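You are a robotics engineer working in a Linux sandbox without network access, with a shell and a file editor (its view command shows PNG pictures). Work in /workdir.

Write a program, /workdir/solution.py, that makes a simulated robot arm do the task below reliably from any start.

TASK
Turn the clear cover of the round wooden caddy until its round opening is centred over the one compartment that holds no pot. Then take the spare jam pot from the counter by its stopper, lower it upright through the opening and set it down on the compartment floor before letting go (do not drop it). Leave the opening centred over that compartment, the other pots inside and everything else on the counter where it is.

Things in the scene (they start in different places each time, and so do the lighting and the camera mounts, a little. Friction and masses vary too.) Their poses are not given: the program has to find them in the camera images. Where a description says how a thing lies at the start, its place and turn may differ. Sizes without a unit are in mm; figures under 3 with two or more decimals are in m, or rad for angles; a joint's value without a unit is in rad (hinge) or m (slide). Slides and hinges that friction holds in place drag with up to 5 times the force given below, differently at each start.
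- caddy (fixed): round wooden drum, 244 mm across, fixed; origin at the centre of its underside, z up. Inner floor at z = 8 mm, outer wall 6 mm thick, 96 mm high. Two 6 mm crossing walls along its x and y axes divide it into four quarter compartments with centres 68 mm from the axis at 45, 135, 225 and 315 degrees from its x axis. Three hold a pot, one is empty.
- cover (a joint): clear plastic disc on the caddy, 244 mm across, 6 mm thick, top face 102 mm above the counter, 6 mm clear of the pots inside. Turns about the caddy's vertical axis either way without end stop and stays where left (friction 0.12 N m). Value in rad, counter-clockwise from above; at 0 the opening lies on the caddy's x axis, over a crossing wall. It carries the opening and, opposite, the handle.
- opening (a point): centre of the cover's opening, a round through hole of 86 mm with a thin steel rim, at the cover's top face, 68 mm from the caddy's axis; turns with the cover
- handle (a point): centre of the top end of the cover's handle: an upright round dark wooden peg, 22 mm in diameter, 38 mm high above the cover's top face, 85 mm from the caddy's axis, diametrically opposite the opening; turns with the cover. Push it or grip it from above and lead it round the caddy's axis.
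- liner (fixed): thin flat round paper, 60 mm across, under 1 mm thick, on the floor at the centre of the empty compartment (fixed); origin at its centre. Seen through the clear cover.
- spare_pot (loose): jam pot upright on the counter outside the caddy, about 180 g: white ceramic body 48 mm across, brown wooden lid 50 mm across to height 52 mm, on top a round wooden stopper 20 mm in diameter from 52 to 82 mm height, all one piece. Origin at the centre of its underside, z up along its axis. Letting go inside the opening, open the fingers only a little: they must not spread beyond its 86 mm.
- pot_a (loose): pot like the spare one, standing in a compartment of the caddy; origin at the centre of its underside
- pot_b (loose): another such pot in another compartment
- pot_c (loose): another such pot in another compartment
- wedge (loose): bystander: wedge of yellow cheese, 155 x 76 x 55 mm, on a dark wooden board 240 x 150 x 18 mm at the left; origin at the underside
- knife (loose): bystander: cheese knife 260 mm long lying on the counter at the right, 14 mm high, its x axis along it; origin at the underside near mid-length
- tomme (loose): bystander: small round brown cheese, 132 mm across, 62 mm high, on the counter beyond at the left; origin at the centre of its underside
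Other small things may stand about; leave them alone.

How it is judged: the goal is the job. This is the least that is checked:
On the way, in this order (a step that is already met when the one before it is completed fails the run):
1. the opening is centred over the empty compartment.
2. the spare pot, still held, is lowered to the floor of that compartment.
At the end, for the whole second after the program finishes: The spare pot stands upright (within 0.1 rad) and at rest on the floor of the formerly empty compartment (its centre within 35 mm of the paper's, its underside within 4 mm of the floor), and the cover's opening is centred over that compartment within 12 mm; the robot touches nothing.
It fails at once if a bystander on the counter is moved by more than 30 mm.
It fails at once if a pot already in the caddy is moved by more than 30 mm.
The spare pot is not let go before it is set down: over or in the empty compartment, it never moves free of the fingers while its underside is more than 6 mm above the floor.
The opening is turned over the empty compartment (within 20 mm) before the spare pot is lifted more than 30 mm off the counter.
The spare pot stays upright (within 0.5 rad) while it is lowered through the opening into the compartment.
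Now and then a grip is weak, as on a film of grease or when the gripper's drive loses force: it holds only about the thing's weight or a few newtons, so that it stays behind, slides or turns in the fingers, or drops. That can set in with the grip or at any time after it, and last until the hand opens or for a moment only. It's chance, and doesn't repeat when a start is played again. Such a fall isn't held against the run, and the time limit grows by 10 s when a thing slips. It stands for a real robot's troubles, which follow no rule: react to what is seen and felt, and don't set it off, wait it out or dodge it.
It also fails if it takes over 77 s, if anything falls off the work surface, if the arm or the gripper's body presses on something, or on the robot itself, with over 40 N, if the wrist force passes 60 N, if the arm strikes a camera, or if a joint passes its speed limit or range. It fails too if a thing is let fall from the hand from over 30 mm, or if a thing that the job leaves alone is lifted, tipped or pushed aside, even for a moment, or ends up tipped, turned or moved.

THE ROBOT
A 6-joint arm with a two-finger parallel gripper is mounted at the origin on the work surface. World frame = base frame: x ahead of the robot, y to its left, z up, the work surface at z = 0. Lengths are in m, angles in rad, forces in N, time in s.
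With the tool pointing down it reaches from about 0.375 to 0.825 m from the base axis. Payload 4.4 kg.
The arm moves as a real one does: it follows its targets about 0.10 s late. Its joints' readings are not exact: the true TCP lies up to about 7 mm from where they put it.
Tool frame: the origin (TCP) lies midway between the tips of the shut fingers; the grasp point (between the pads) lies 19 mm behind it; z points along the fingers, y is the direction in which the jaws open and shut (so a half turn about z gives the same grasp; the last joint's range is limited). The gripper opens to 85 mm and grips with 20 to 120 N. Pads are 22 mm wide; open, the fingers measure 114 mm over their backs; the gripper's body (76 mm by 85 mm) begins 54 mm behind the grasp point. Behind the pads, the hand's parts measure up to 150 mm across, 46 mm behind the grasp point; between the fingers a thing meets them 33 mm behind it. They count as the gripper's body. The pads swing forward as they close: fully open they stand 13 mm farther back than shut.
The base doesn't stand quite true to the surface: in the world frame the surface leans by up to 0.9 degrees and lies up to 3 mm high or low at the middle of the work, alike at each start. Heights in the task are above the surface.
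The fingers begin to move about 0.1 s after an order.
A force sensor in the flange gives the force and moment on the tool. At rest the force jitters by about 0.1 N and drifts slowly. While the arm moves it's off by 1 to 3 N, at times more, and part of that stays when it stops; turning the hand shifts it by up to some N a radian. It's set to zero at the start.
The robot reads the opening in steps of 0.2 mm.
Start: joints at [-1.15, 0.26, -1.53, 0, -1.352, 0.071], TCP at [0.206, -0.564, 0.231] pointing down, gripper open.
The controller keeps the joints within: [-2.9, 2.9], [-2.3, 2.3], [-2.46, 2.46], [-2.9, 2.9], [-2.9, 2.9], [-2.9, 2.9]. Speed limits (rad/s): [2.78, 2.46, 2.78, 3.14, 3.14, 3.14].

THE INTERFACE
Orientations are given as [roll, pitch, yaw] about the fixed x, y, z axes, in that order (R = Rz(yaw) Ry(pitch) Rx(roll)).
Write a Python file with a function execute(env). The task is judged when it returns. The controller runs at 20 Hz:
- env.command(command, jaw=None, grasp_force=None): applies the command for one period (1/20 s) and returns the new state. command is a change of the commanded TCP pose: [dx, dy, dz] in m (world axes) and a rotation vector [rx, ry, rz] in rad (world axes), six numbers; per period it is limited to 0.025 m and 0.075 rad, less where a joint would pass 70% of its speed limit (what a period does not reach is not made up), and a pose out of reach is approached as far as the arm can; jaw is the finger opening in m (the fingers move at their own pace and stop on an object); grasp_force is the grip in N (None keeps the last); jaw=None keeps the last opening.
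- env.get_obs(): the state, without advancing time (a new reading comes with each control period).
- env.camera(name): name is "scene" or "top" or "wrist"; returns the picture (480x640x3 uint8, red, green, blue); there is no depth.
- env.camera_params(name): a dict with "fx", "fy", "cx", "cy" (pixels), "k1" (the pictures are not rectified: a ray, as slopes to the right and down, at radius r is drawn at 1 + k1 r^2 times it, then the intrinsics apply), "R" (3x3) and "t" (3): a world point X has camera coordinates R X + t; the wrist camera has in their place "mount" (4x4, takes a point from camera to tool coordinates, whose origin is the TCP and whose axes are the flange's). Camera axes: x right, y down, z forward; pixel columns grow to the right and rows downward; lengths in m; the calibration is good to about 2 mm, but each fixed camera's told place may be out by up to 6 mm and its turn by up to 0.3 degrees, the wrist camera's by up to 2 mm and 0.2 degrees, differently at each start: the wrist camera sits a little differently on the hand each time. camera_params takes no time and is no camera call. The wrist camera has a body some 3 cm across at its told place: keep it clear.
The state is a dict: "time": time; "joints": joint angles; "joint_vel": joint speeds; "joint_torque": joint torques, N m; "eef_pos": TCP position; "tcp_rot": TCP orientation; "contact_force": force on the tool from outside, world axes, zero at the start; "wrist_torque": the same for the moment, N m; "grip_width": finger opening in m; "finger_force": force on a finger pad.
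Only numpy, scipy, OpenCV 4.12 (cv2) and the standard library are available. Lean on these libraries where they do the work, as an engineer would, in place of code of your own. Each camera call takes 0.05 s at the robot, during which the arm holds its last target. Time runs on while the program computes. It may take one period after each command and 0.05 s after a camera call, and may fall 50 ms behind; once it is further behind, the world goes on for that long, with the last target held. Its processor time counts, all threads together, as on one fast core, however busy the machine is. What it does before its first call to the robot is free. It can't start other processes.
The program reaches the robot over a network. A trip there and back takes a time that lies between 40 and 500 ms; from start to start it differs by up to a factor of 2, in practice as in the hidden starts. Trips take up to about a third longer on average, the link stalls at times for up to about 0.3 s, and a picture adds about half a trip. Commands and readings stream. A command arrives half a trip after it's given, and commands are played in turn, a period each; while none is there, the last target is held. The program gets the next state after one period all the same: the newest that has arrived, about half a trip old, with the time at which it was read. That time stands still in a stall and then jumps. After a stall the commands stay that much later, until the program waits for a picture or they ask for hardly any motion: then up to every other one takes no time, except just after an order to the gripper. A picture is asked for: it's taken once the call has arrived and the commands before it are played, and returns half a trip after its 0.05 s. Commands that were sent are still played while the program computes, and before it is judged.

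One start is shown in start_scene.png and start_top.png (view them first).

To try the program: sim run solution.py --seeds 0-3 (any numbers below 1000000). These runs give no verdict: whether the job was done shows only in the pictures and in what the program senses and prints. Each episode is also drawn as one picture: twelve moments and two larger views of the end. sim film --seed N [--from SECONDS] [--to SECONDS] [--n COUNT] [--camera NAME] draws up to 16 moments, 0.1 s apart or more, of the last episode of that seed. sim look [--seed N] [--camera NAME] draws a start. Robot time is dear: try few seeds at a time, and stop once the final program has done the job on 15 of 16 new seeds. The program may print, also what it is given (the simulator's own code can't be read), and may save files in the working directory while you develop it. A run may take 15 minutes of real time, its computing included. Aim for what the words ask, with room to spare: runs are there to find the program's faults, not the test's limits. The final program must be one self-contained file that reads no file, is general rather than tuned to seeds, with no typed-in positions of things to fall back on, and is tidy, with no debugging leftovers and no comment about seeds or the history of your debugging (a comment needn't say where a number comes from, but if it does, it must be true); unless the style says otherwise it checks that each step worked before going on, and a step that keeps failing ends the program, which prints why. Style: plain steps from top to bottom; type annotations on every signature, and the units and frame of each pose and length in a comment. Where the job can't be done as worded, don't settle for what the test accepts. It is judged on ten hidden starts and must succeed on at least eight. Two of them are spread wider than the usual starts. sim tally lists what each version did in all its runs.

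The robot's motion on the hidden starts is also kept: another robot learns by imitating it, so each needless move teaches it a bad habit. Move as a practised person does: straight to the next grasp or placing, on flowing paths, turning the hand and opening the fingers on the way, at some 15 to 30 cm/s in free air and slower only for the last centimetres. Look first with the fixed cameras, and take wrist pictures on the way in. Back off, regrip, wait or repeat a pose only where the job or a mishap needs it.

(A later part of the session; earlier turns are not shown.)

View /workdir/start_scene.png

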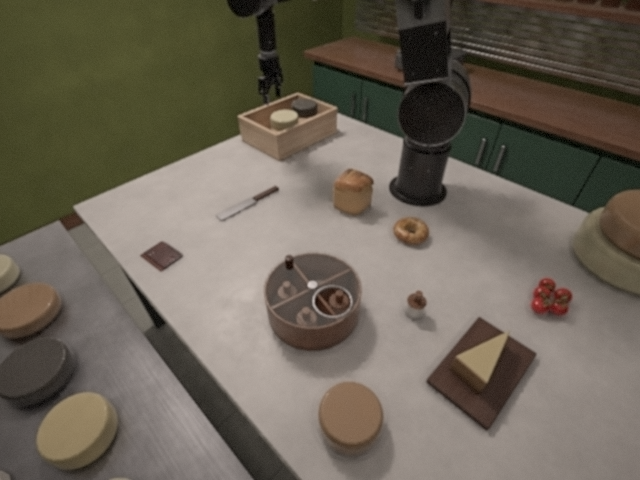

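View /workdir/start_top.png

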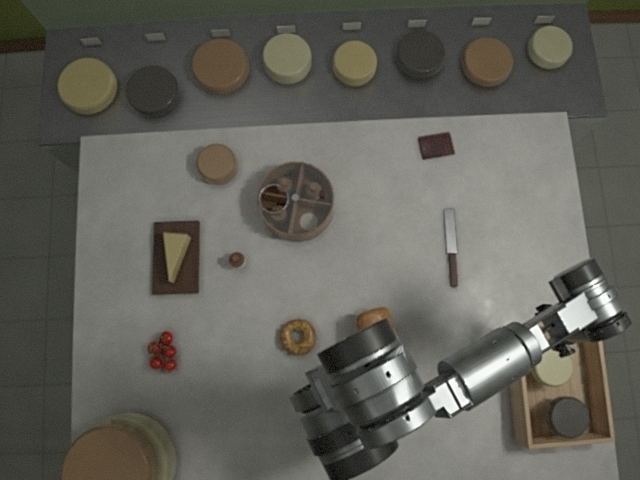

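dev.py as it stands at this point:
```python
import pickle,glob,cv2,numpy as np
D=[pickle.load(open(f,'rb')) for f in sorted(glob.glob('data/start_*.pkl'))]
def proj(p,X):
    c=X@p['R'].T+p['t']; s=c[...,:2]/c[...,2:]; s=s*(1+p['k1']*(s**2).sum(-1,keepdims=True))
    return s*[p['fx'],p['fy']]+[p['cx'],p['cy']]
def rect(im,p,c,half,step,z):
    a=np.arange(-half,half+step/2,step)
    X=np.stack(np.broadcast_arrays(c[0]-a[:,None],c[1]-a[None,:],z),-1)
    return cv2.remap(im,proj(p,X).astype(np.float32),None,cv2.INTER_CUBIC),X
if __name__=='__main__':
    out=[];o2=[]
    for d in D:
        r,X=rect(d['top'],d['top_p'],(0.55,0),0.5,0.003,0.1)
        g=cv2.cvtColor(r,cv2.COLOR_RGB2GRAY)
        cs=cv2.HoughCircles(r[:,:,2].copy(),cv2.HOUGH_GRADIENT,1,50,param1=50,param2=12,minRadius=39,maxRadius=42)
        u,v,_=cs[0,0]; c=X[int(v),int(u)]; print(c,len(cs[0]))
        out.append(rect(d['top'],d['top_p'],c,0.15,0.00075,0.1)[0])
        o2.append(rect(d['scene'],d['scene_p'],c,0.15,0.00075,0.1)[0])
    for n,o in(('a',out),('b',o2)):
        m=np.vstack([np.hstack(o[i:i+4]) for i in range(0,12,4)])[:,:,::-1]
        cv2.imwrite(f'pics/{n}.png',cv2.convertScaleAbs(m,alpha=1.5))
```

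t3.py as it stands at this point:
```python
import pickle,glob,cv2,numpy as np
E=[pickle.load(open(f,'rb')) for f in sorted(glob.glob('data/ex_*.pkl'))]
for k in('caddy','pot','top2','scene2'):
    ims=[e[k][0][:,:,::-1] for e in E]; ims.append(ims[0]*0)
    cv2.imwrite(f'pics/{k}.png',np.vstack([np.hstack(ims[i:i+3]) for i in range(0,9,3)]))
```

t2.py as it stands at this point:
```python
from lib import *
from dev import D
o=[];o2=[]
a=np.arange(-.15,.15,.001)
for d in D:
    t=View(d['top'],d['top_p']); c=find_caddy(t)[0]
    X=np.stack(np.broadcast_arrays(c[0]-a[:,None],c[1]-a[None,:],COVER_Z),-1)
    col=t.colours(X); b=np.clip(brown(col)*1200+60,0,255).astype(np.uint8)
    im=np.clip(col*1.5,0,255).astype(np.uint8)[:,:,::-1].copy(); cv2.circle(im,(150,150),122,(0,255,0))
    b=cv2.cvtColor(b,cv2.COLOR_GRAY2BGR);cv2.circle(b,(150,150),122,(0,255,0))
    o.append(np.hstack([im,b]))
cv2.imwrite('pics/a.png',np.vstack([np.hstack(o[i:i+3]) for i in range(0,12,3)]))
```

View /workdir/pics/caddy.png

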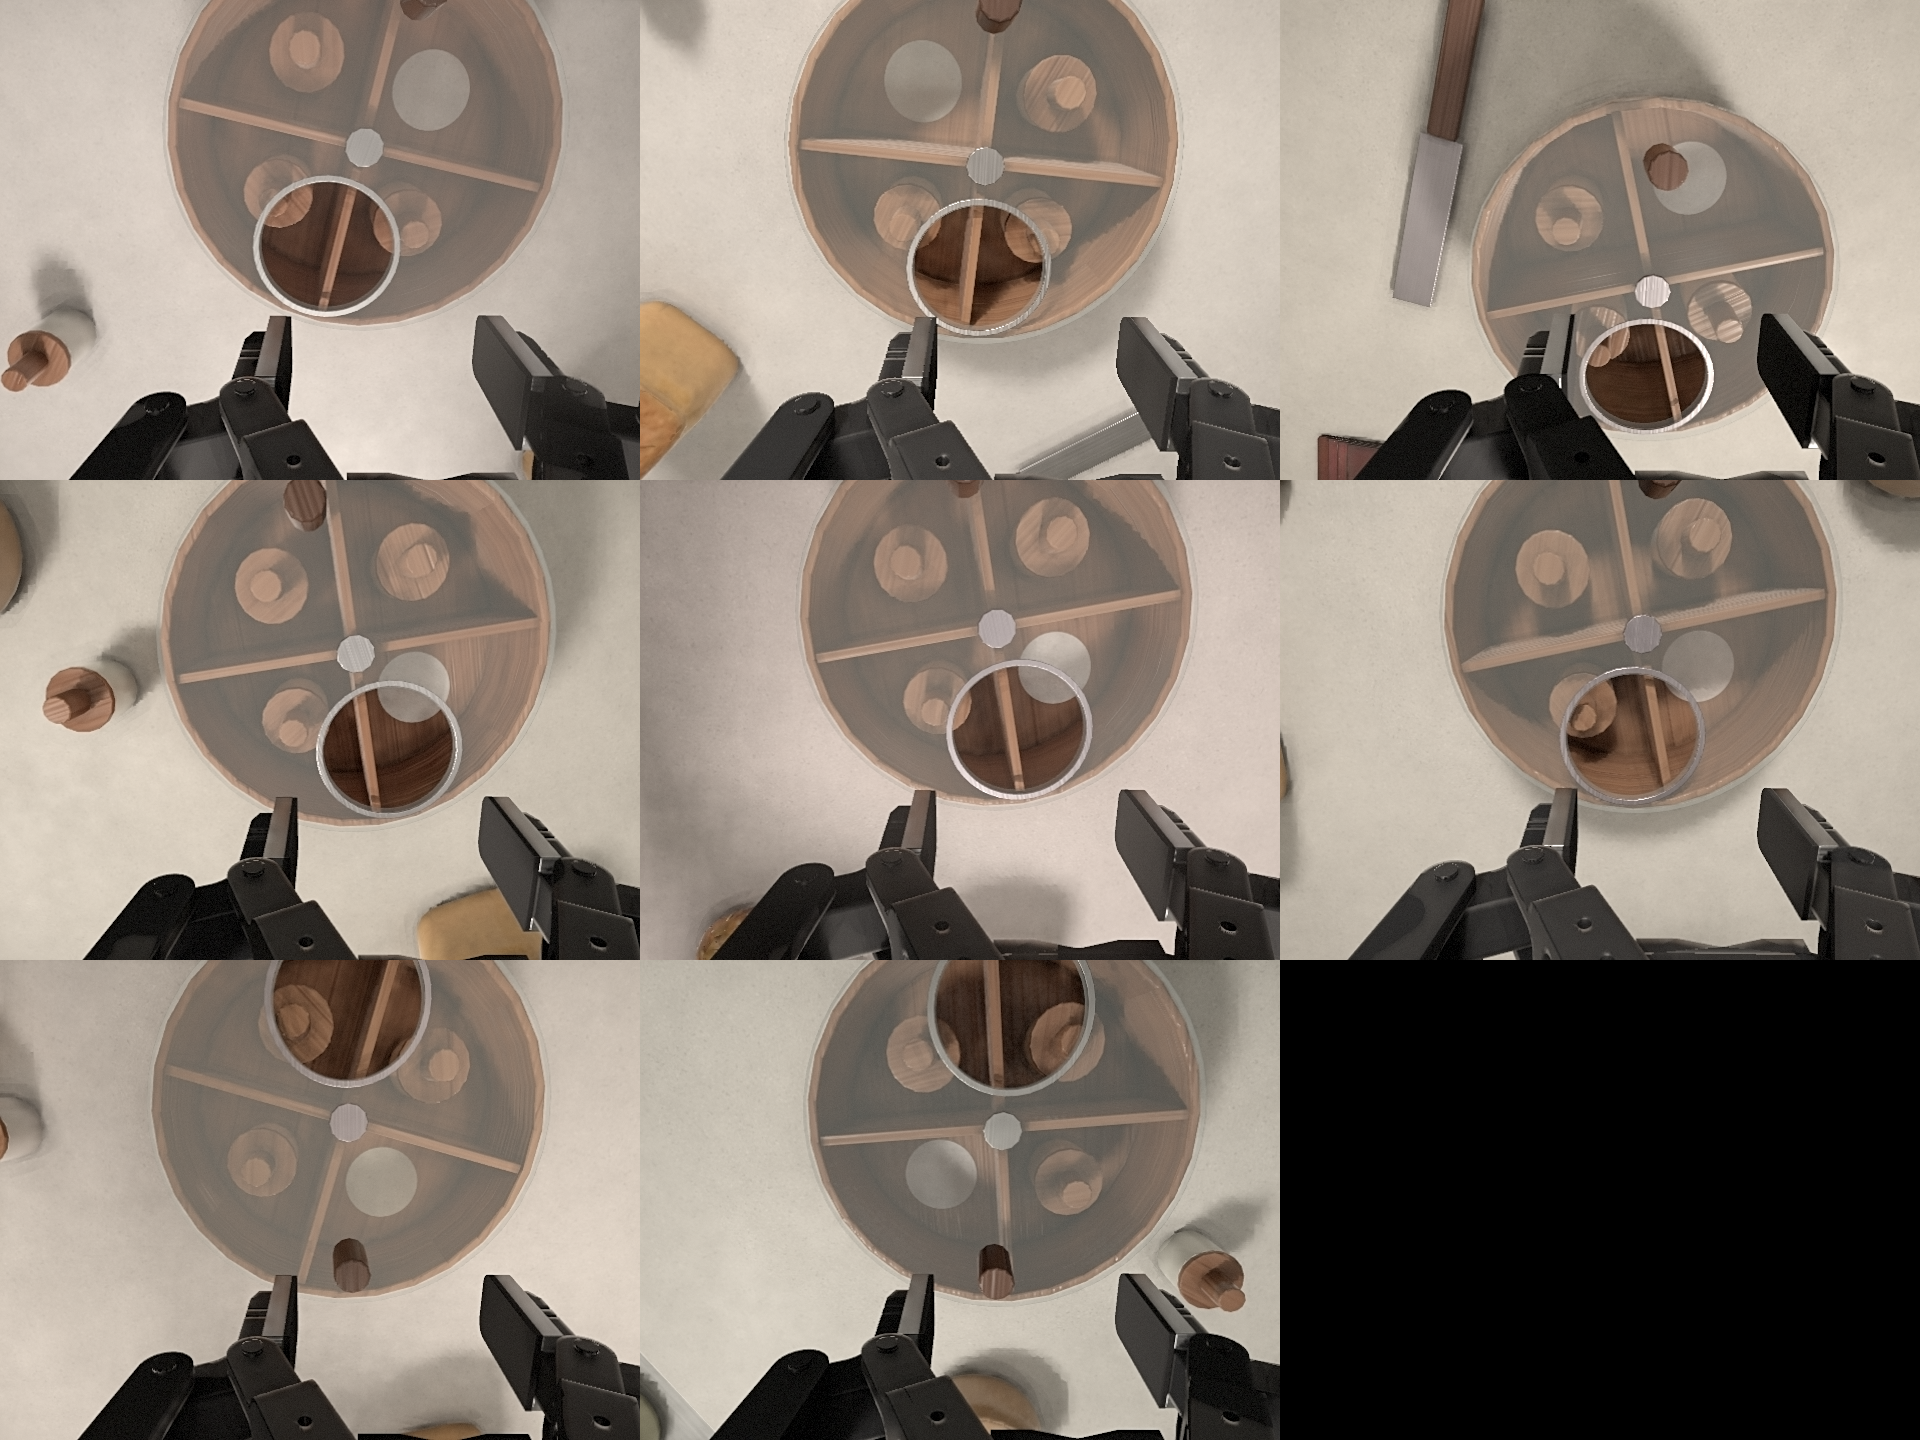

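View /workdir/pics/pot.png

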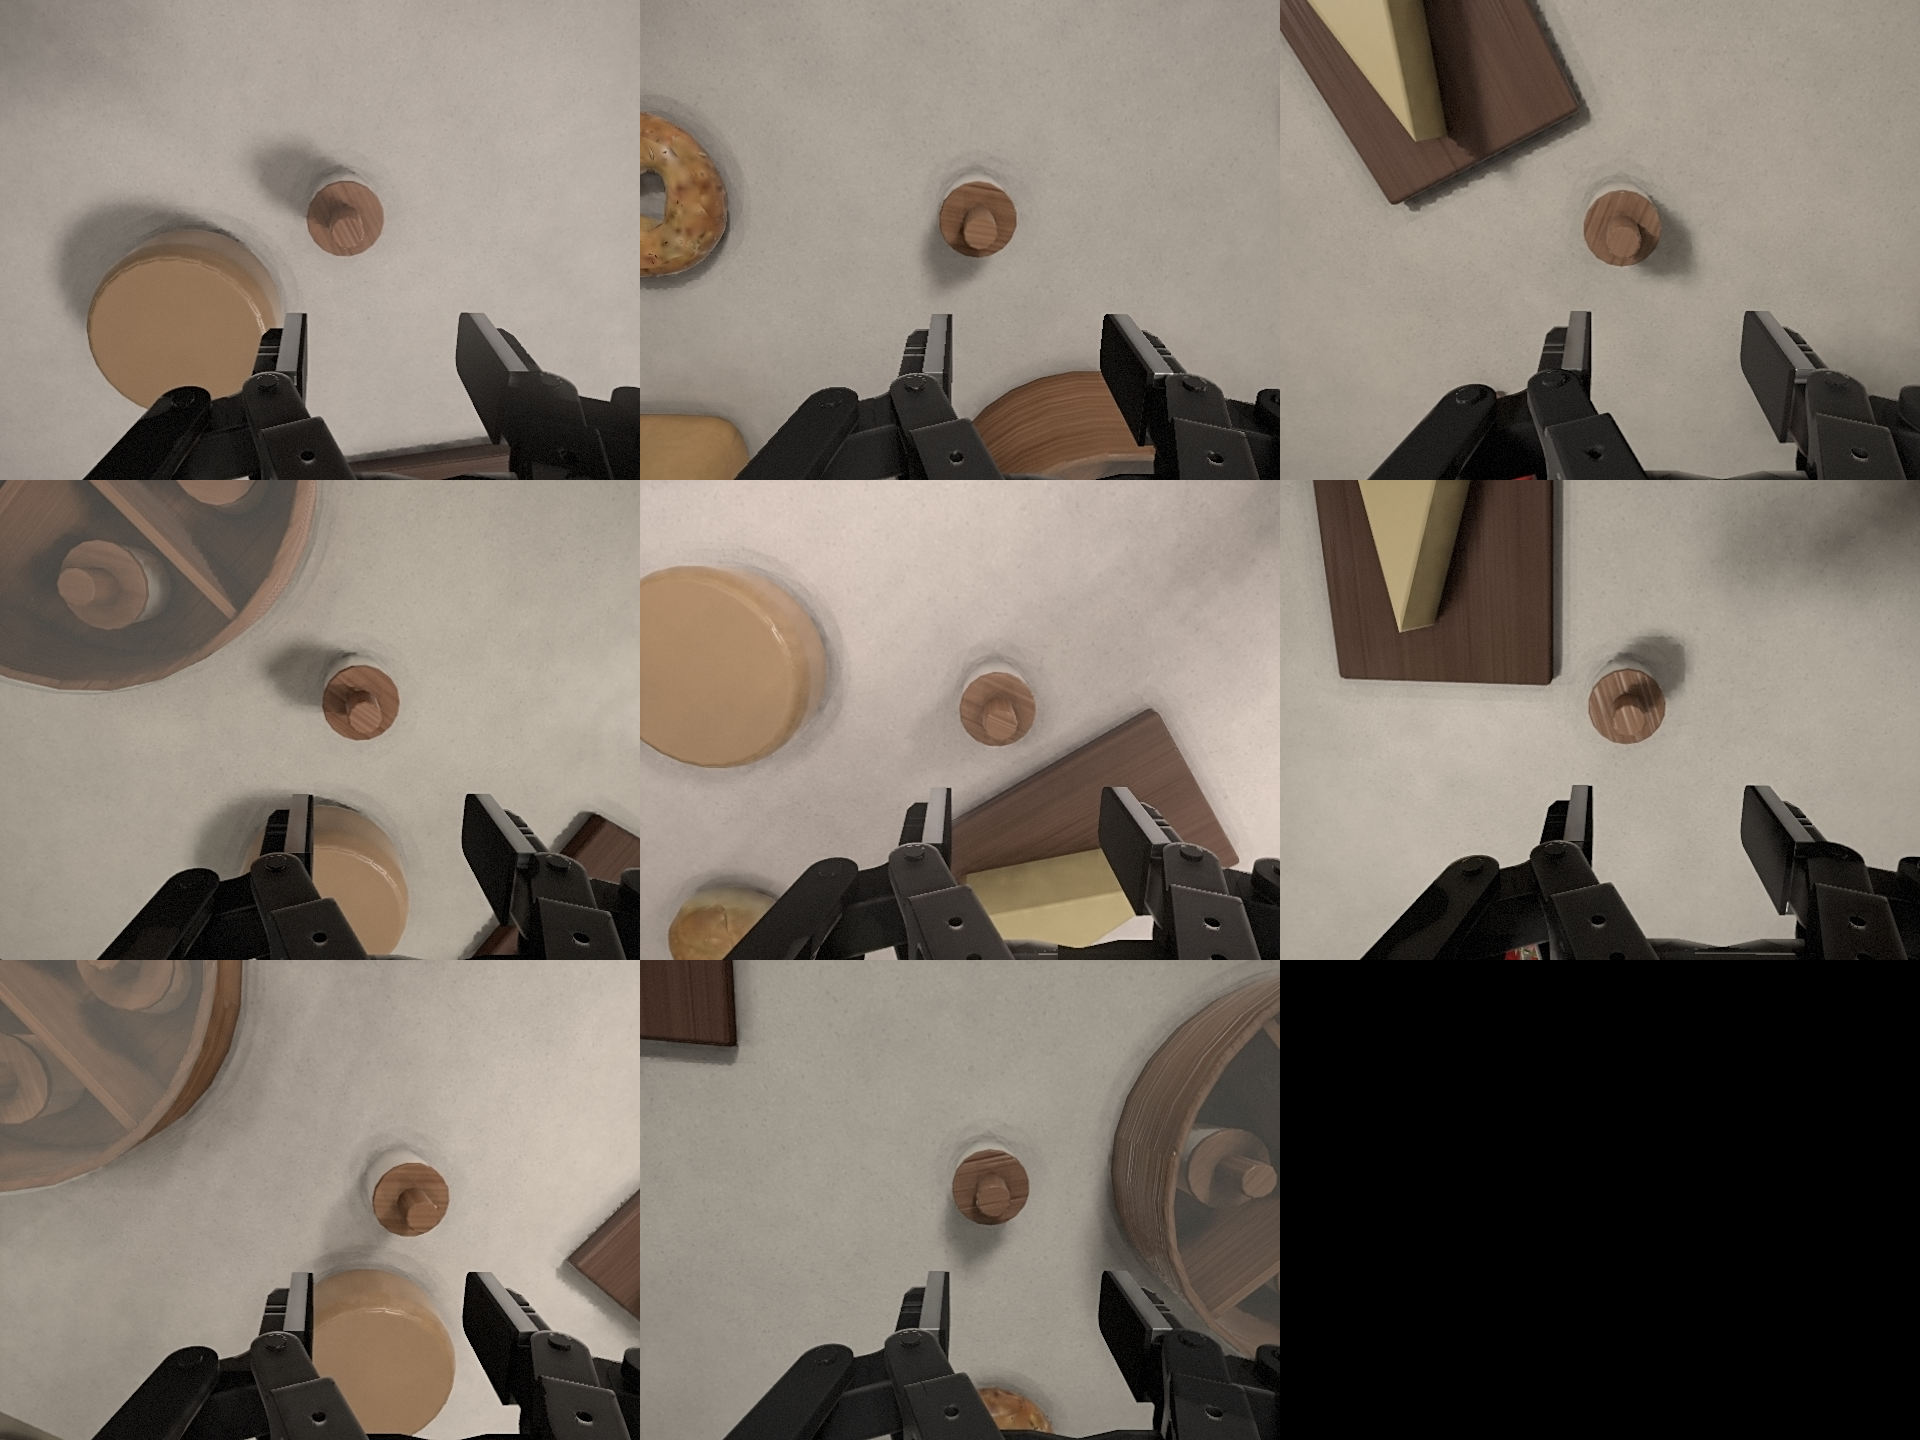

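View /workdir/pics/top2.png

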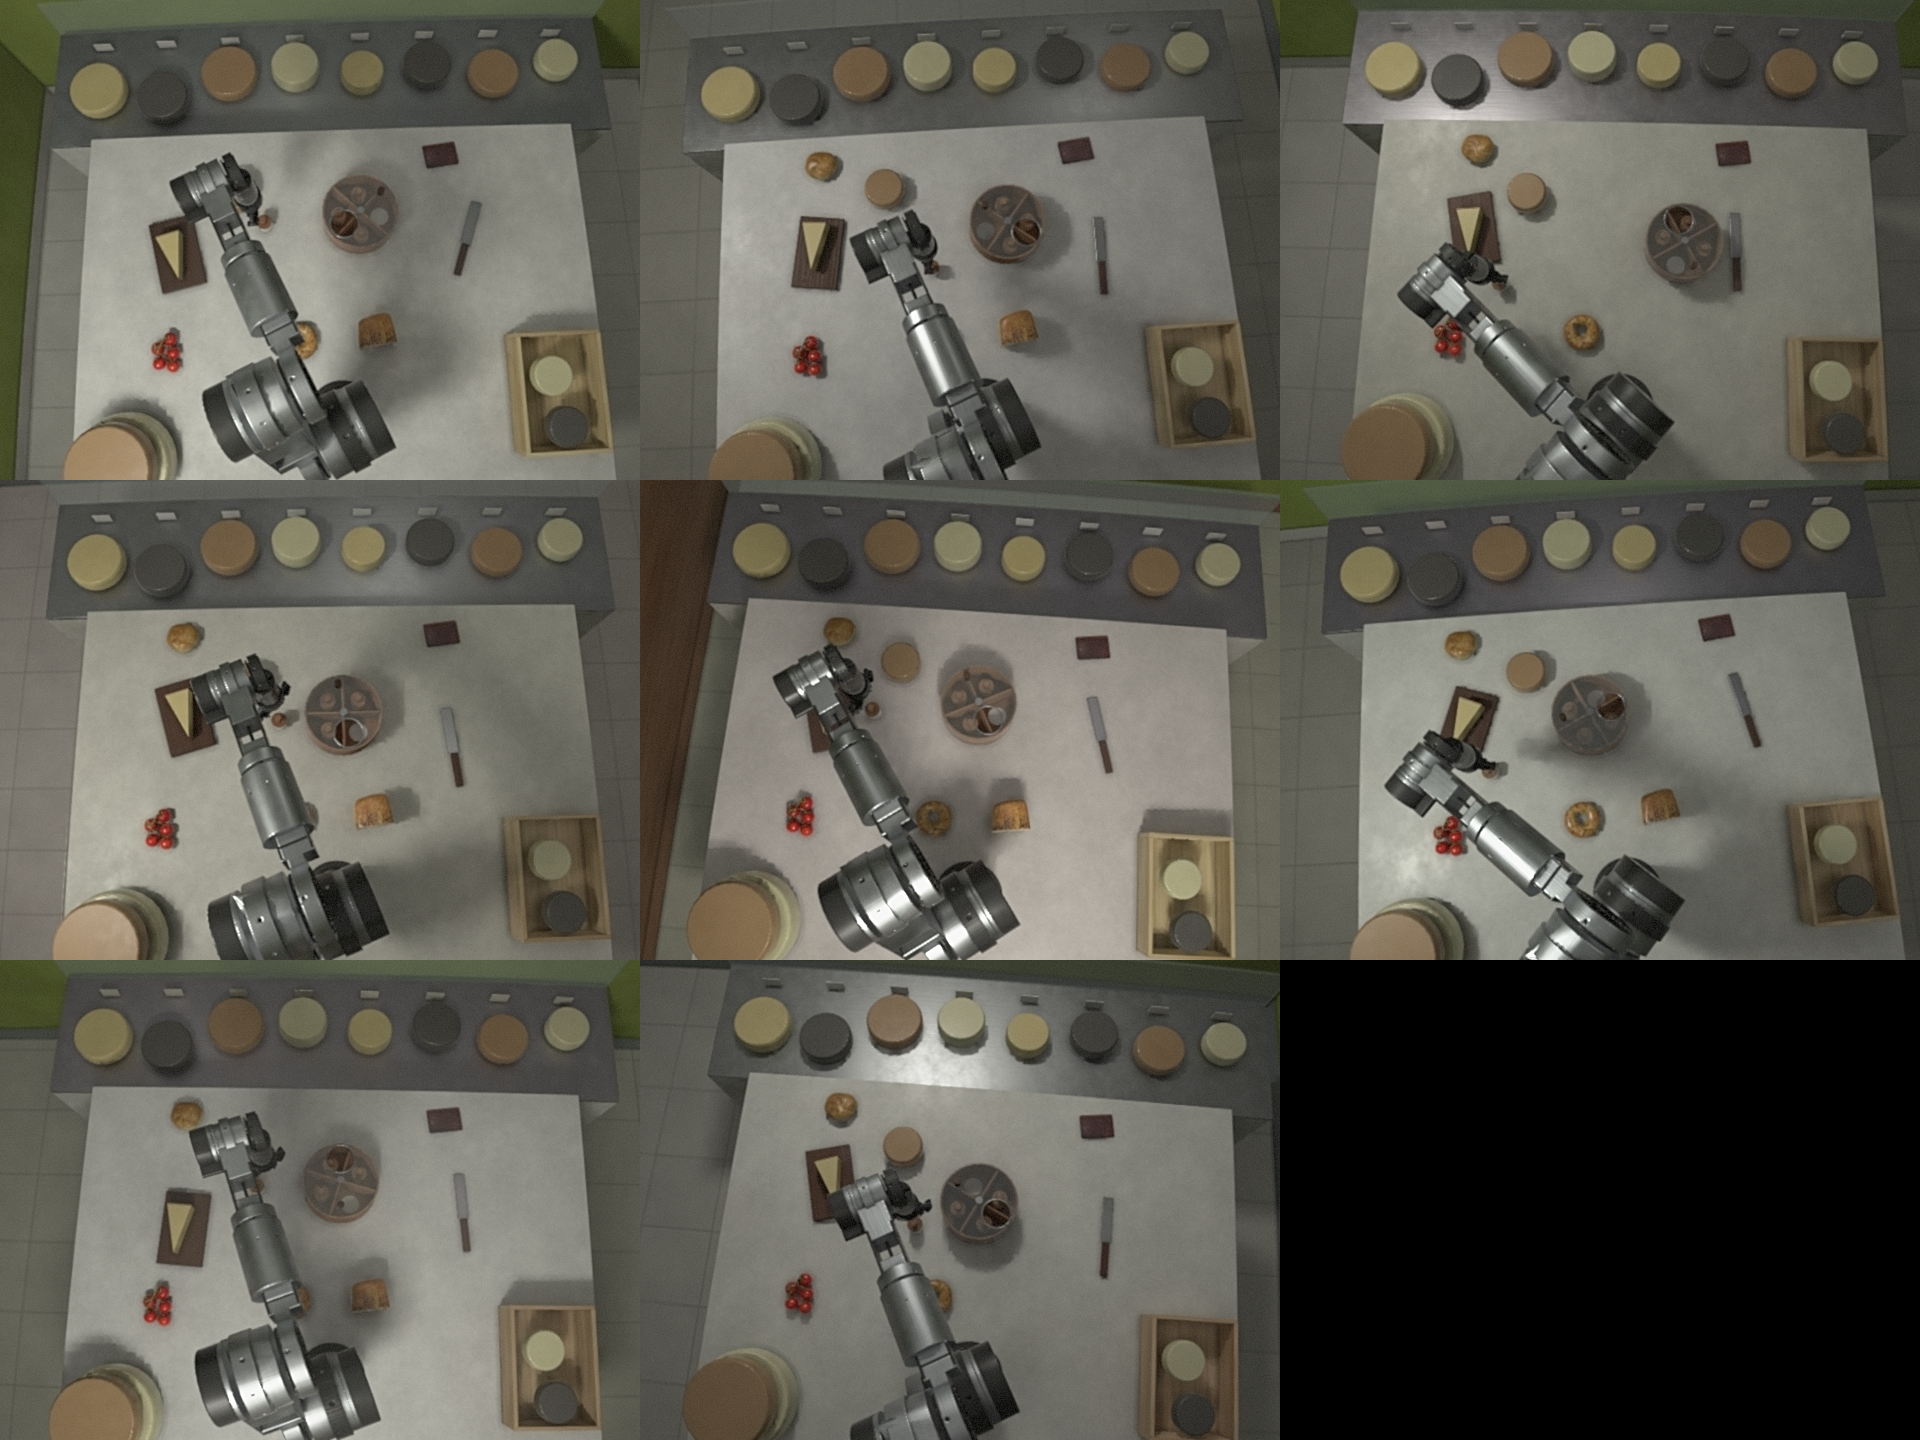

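```bash
cd /workdir; cat > solution.py <<'E'
"""Turn the caddy's cover over the empty compartment and set the spare jam pot down in it.

Lengths are in m, angles in rad, forces in N, times in s. Points and directions are in the
world (base) frame unless a comment says otherwise. Bearings and yaws are about world z,
counter-clockwise from world x.
"""
from dataclasses import dataclass, replace
from typing import Any, Callable, Optional

import cv2
import numpy as np
from scipy.ndimage import uniform_filter1d
from scipy.spatial.transform import Rotation

Array = np.ndarray

# Caddy (m): radii, distances from its axis, heights above its underside.
CADDY_RADIUS, WALL_TOP, COVER_TOP, FLOOR = 0.122, 0.096, 0.102, 0.008
OPENING_RADIUS, OPENING_ARM, LINER_RADIUS = 0.043, 0.068, 0.030
HANDLE_RADIUS, HANDLE_ARM, HANDLE_TOP = 0.011, 0.085, 0.140
# Pot (m): radii, heights above its underside.
LID_RADIUS, LID_BOTTOM, LID_TOP = 0.025, 0.046, 0.052
STOPPER_RADIUS, STOPPER_TOP = 0.010, 0.082

# TCP heights (m) above the underside of the thing that is gripped or looked at.
HANDLE_GRIP, POT_GRIP = COVER_TOP + 0.012, LID_TOP + 0.005
CADDY_LOOK, POT_LOOK = 0.240, 0.150
# Finger openings (m) and forces (N).
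JAW_READY, JAW_RELEASE = 0.046, 0.034
HANDLE_FORCE, POT_FORCE = 20.0, 30.0
TOUCH_FORCE, BUMP_FORCE = 3.5, 12.0

PERIOD = 0.05  # s
SPEED, NEAR_SPEED, TOUCH_SPEED = 0.28, 0.10, 0.012  # m/s
ACCELERATION = 0.7  # m/s^2
TURN_SPEED = 1.25  # rad/s
WRIST_RANGE = 2.75  # rad, the part of the last joint's range that is used
TRIES = 3

UP = np.array([0.0, 0.0, 1.0])
FLAT = np.array([1.0, 1.0, 0.0])
MAP_STEP = 0.004  # m per cell of a map of the counter


class StepFailed(Exception):
    """A step of the job cannot be completed."""


# ---------------------------------------------------------------- geometry

def wrap(angle: float) -> float:
    """The same angle within -pi..pi (rad)."""
    return (angle + np.pi) % (2 * np.pi) - np.pi


def heading(angle: Array | float) -> Array:
    """Level unit vectors (..., 3) for bearings (rad)."""
    return np.stack([np.cos(angle), np.sin(angle), np.zeros_like(angle)], axis=-1)


def bearing(vector: Array) -> float:
    """Bearing (rad) of a world vector."""
    return float(np.arctan2(vector[1], vector[0]))


def span(vector: Array) -> float:
    """Level length (m) of a world vector."""
    return float(np.hypot(vector[0], vector[1]))


def at_height(point: Array, z: float) -> Array:
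    """The world point (m) moved to world height z (m)."""
    return point * FLAT + z * UP


CIRCLE = heading(np.linspace(0, 2 * np.pi, 90, endpoint=False))  # points round a unit circle
DISC = np.sqrt(np.linspace(0, 1, 90))[:, None] * heading(2.4 * np.arange(90))  # points within it


@dataclass(frozen=True)
class Caddy:
    base: Array  # m, world: centre of the underside
    cover: float  # rad: bearing of the opening from the axis
    empty: float  # rad: bearing of the empty compartment from the axis

    @property
    def turn(self) -> float:
        """The turn (rad) that the cover still needs."""
        return wrap(self.empty - self.cover)

    @property
    def handle(self) -> Array:
        """World point (m) under the handle, level with the caddy's underside."""
        return self.base - HANDLE_ARM * heading(self.cover)

    @property
    def seat(self) -> Array:
        """World point (m) at the centre of the empty compartment's floor."""
        return self.base + OPENING_ARM * heading(self.empty) + FLOOR * UP


# ---------------------------------------------------------------- seeing

class View:
    """A picture that is read at world points (m)."""

    def __init__(self, env: Any, name: str) -> None:
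        picture = cv2.GaussianBlur(env.camera(name).astype(np.float32), (0, 0), 0.7)
        red, green, blue = cv2.split(picture)
        self.brown = (red - green) / (red + green + 10)  # high on wood, in light and in shade
        self.pale = (blue - 0.6 * red) / 255  # high on paper and steel
        self.lens = env.camera_params(name)
        if name == "wrist":
            state = env.get_obs()
            tool = Rotation.from_euler("xyz", state["tcp_rot"]).as_matrix()
            self.axes = tool @ self.lens["mount"][:3, :3]  # camera to world
            self.eye = state["eef_pos"] + tool @ self.lens["mount"][:3, 3]  # m, world
        else:
            self.axes = self.lens["R"].T
            self.eye = -self.axes @ self.lens["t"]

    def read(self, layer: Array, points: Array) -> Array:
        """The layer's values at world points (..., 3); NaN outside the picture."""
        lens = self.lens
        rays = (points - self.eye) @ self.axes
        slopes = rays[..., :2] / rays[..., 2:]
        slopes *= 1 + lens["k1"] * (slopes[..., :1] ** 2 + slopes[..., 1:] ** 2)
        pixels = (slopes * [lens["fx"], lens["fy"]] + [lens["cx"], lens["cy"]]).astype(np.float32)
        values = cv2.remap(layer, pixels.reshape(-1, pixels.shape[-2], 2), None,
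                           cv2.INTER_LINEAR, borderValue=np.nan)
        return values.reshape(points.shape[:-1])

    def contrast(self, layer: Array, high: Array, low: Array, full: float = 0.05) -> Array:
        """How much (-1..1) higher the layer is at the first world points (..., n, 3) than at
        the second. A difference counts only up to about `full`, so no few points decide."""
        step = self.read(layer, high) - self.read(layer, low)
        return np.tanh(np.nan_to_num(step) / full).mean(axis=-1)

    def outline(self, base: Array, radius: float, bottom: float, top: float, blur: float) -> Array:
        """How well (-1..1) the outline of an upright wooden drum fits, for world points `base`
        (..., 1, 3). The drum's sizes, heights above `base` and the edge's blur are in m."""
        rim = base + radius * CIRCLE
        far_side = ((rim - self.eye) * CIRCLE).sum(axis=-1, keepdims=True) > 0
        rim = rim + np.where(far_side, top, bottom) * UP
        return self.contrast(self.brown, rim - blur * CIRCLE, rim + blur * CIRCLE)


def fit_drum(view: View, base: Array, size: tuple[float, float, float], reach: float,
             depth: float, blur: float) -> tuple[Array, float]:
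    """Search coarse to fine for a drum of `size` (radius, bottom, top; m), up to `reach` (m)
    sideways of the world point `base` and `depth` (m) above or below it along the line of sight,
    ending at edges `blur` (m) wide. Returns its base (m, world) and its fit."""
    sight = base + size[2] * UP - view.eye
    axes = np.array([[reach, 0, 0], [0, reach, 0], depth * sight / sight[2]])
    across, along = np.linspace(-1, 1, 7), np.linspace(-1, 1, 5 if depth else 1)
    cells = np.stack(np.meshgrid(across, across, along), axis=-1).reshape(-1, 3)
    for _ in range(5):
        places = base + cells @ axes
        fits = view.outline(places[:, None], *size, max(blur, axes[0, 0] / 4))
        base = places[fits.argmax()]
        axes = axes * [[0.33], [0.33], [0.55]]
    return base, float(fits.max())


def counter_map(z: float) -> Array:
    """A grid of world points (m) at height z (m) over all that the arm reaches ahead of it."""
    x, y = np.meshgrid(np.arange(0.15, 0.95, MAP_STEP), np.arange(-0.7, 0.7, MAP_STEP),
                       indexing="ij")
    return np.stack([x, y, np.full_like(x, z)], axis=-1)


def read_bearings(view: View, base: Array, blur: float) -> tuple[Caddy, float, float]:
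    """Find the opening and the liner of the caddy at `base` (m, world) by their edges, which are
    `blur` (m) wide. Returns the caddy and how well each of the two fits."""
    angles = np.radians(np.arange(0, 360, 0.5))
    centres = base + OPENING_ARM * heading(angles)[:, None]
    hole, paper = centres + COVER_TOP * UP, centres + FLOOR * UP
    opening = view.contrast(view.brown, hole + (OPENING_RADIUS - blur) * CIRCLE,
                            hole + (OPENING_RADIUS + blur) * CIRCLE, full=0.15)
    liner = view.contrast(view.pale, paper + (LINER_RADIUS - blur) * CIRCLE,
                          paper + (LINER_RADIUS + blur) * CIRCLE)
    opening, liner = uniform_filter1d([opening, liner], 5, mode="wrap")
    caddy = Caddy(base, angles[opening.argmax()], angles[liner.argmax()])
    return caddy, float(opening.max()), float(liner.max())


def find_caddy(top: View) -> Caddy:
    """Find the caddy anywhere on the counter in the top picture."""
    grid = counter_map(COVER_TOP / 2)
    brown = np.nan_to_num(top.read(top.brown, grid))
    wood = np.clip(4000 * (brown - np.median(brown)), 0, 255).astype(np.uint8)
    cells = round(CADDY_RADIUS / MAP_STEP)
    circles = cv2.HoughCircles(wood, cv2.HOUGH_GRADIENT, 1, 8, param1=60, param2=6,
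                               minRadius=cells - 2, maxRadius=cells + 3)
    if circles is None:
        raise StepFailed("the top camera shows no caddy")
    base, fit = max((fit_drum(top, grid[int(row), int(column)] * FLAT,
                              (CADDY_RADIUS, 0.0, WALL_TOP), 0.024, 0.0, 0.004)
                     for column, row, _ in circles[0, :6]), key=lambda found: found[1])
    caddy, opening_fit, liner_fit = read_bearings(top, base, 0.004)
    print("DBG top", base.round(4), np.degrees([caddy.cover, caddy.empty]), np.round([fit, opening_fit, liner_fit], 2))
    return caddy


def measure_caddy(wrist: View, rough: Caddy) -> Caddy:
    """Measure the caddy in a wrist picture from above it."""
    base, fit = fit_drum(wrist, rough.base, (CADDY_RADIUS, 0.0, WALL_TOP), 0.030, 0.012, 0.001)
    caddy, opening_fit, liner_fit = read_bearings(wrist, base, 0.002)
    print("DBG wrist", base.round(4), np.degrees([caddy.cover, caddy.empty]), np.round([fit, opening_fit, liner_fit], 2))
    return caddy


def find_pot(top: View, scene: View, caddy: Caddy) -> Array:
    """World point (m) under the spare pot: a brown spot of its lid's size in both fixed views."""
    grid = counter_map(LID_TOP)
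    offsets = np.arange(-11, 12) * MAP_STEP
    spot = np.clip((LID_RADIUS - np.hypot(*np.meshgrid(offsets, offsets))) / MAP_STEP + 0.5, 0, 1)
    from_top, from_side = (
        np.pad(cv2.matchTemplate(np.nan_to_num(view.read(view.brown, grid)).clip(max=0.25),
                                 spot.astype(np.float32), cv2.TM_CCOEFF_NORMED), len(offsets) // 2)
        for view in (top, scene))
    match = from_top + 0.5 * cv2.dilate(from_side, np.ones((9, 9)))
    match[np.linalg.norm((grid - caddy.base) * FLAT, axis=-1) < CADDY_RADIUS + 0.02] = 0
    print("DBG pot", grid.reshape(-1, 3)[match.argmax()].round(4), match.max().round(2))
    return grid.reshape(-1, 3)[match.argmax()] * FLAT


def measure_pot(wrist: View, rough: Array, reach: float = 0.030) -> Optional[Array]:
    """World point (m) under an upright pot within `reach` (m) of `rough`; None if none is seen."""
    base, fit = fit_drum(wrist, rough, (LID_RADIUS, LID_BOTTOM, LID_TOP), reach, 0.012, 0.0006)
    print("DBG wrist pot", base.round(4), round(fit, 2))
    return base if fit > 0.4 else None
E
cat > off.py <<'E'
import pickle,glob,cv2,numpy as np,time
import solution as S
class Fake:
    def __init__(s,r): s.r=r
    def camera(s,n): return s.r[0]
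    def camera_params(s,n): return s.r[1]
    def get_obs(s): return s.r[2]
def V(r): return S.View(Fake(r),'wrist' if 'mount' in r[1] else 'top')
def px(v,P):
    L=v.lens; r=(P-v.eye)@v.axes; s=r[...,:2]/r[...,2:]; s=s*(1+L['k1']*(s**2).sum(-1,keepdims=True)); return s*[L['fx'],L['fy']]+[L['cx'],L['cy']]
def draw(im,v,c,r):
    for p in px(v,c+r*S.CIRCLE[::2]): cv2.circle(im,tuple(np.round(p).astype(int)),1,(0,255,0),-1)
if __name__=='__main__':
    from dev import D
    for d in D:
        S.find_caddy(V((d['top'],d['top_p'])))
    o=[]
    for f in sorted(glob.glob('data/ex_*.pkl')):
        e=pickle.load(open(f,'rb')); print()
        t0=time.process_time();t=V(e['top']);c=S.find_caddy(t);p=S.find_pot(t,V(e['scene']),c);t1=time.process_time()
        w=V(e['caddy']);c=S.measure_caddy(w,c);t2=time.process_time(); p=S.measure_pot(V(e['pot']),p);t3=time.process_time()
        im=e['caddy'][0][:,:,::-1].copy()
        draw(im,w,c.base+S.WALL_TOP*S.UP,.122);draw(im,w,c.seat,.03);draw(im,w,c.handle+.14*S.UP,.011);draw(im,w,c.base+.068*S.heading(c.cover)+.102*S.UP,.043)
        o.append(im)
    print(t1-t0,t2-t1,t3-t2)
    o.append(o[0]*0);cv2.imwrite('pics/a.png',np.vstack([np.hstack(o[i:i+3]) for i in range(0,9,3)]))
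E
python3 off.py
```

View /workdir/pics/a.png

```text
DBG top [ 0.5637 -0.0305  0.    ] [193.5 225. ] [0.55 0.29 0.77]
DBG top [ 0.628  -0.0688  0.    ] [126.5 271. ] [0.53 0.32 0.59]
DBG top [ 0.598  -0.1092  0.    ] [235.5  95. ] [0.54 0.36 0.49]
DBG top [ 0.5223 -0.1985  0.    ] [ 17. 164.] [0.36 0.31 0.58]
DBG top [0.5966 0.0083 0.    ] [215. 253.] [0.3  0.2  0.76]
DBG top [0.5592 0.0764 0.    ] [282. 341.] [0.37 0.25 0.51]
DBG top [ 0.6086 -0.0235  0.    ] [  1.5 210.5] [0.42 0.21 0.42]
DBG top [0.5363 0.0072 0.    ] [238.  19.] [0.37 0.28 0.41]
DBG top [ 0.5739 -0.0149  0.    ] [ 99. 310.] [0.33 0.33 0.56]
DBG top [ 0.5294 -0.0456  0.    ] [ 91.5 311. ] [0.4  0.31 0.61]
DBG top [ 0.4768 -0.1139  0.    ] [150.5 122. ] [0.45 0.27 0.77]
DBG top [ 0.5314 -0.0454  0.    ] [263.5 307. ] [0.44 0.19 0.57]

DBG top [ 0.6277 -0.069   0.    ] [126.  271.5] [0.53 0.32 0.59]
DBG pot [0.614 0.24  0.052] 1.4
DBG wrist [ 0.6301 -0.0773 -0.0093] [128. 269.] [0.51 0.62 0.82]
DBG wrist pot [ 0.6157  0.238  -0.0168] 0.72

DBG top [ 0.5981 -0.1091  0.    ] [235.5  95. ] [0.54 0.36 0.49]
DBG pot [0.474 0.144 0.052] 1.4
DBG wrist [ 0.5892 -0.1073 -0.0084] [235.   96.5] [0.55 0.62 0.72]
DBG wrist pot [ 0.4624  0.1438 -0.0129] 0.82

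DBG top [ 0.5226 -0.1986  0.    ] [ 17. 164.] [0.36 0.31 0.58]
DBG pot [0.382 0.384 0.052] 1.4
DBG wrist [ 0.5214 -0.186  -0.007 ] [ 14.5 163. ] [0.42 0.46 0.55]
DBG wrist pot [ 0.3814  0.3909 -0.0013] 0.54

DBG top [ 0.5639 -0.0307  0.    ] [193.5 225. ] [0.55 0.28 0.77]
DBG pot [0.554 0.176 0.052] 1.4
DBG wrist [ 0.5549 -0.0292 -0.008 ] [191.  224.5] [0.56 0.59 0.86]
DBG wrist pot [ 0.5455  0.1774 -0.0073] 0.73

DBG top [0.5963 0.0079 0.    ] [215. 253.] [0.3  0.19 0.76]
DBG pot [0.566 0.348 0.052] 1.4
DBG wrist [ 0.6017  0.0102 -0.0116] [210.  250.5] [0.45 0.46 0.9 ]
DBG wrist pot [ 0.5633  0.3557 -0.0182] 0.67

DBG top [0.5592 0.0764 0.    ] [282.  341.5] [0.37 0.25 0.51]
DBG pot [0.406 0.404 0.052] 1.29
DBG wrist [ 0.558   0.0809 -0.0098] [281. 340.] [0.5  0.52 0.73]
DBG wrist pot [ 0.4011  0.4078 -0.0144] 0.74

DBG top [ 0.6087 -0.0236  0.    ] [  1.5 211. ] [0.42 0.22 0.41]
DBG pot [0.594 0.244 0.052] 1.41
DBG wrist [ 0.6061 -0.0187 -0.008 ] [  0.5 208. ] [0.48 0.37 0.67]
DBG wrist pot [ 0.5941  0.2516 -0.0073] 0.67

DBG top [0.537  0.0073 0.    ] [237.5  19. ] [0.37 0.29 0.43]
DBG pot [0.454 0.204 0.052] 1.41
DBG wrist [ 0.5345  0.0129 -0.0065] [236.5  17.5] [0.5  0.45 0.74]
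DBG wrist pot [ 0.4518  0.2067 -0.0013] 0.53
0.06136691300000008 0.03203917200000017 0.0166101559999996
```

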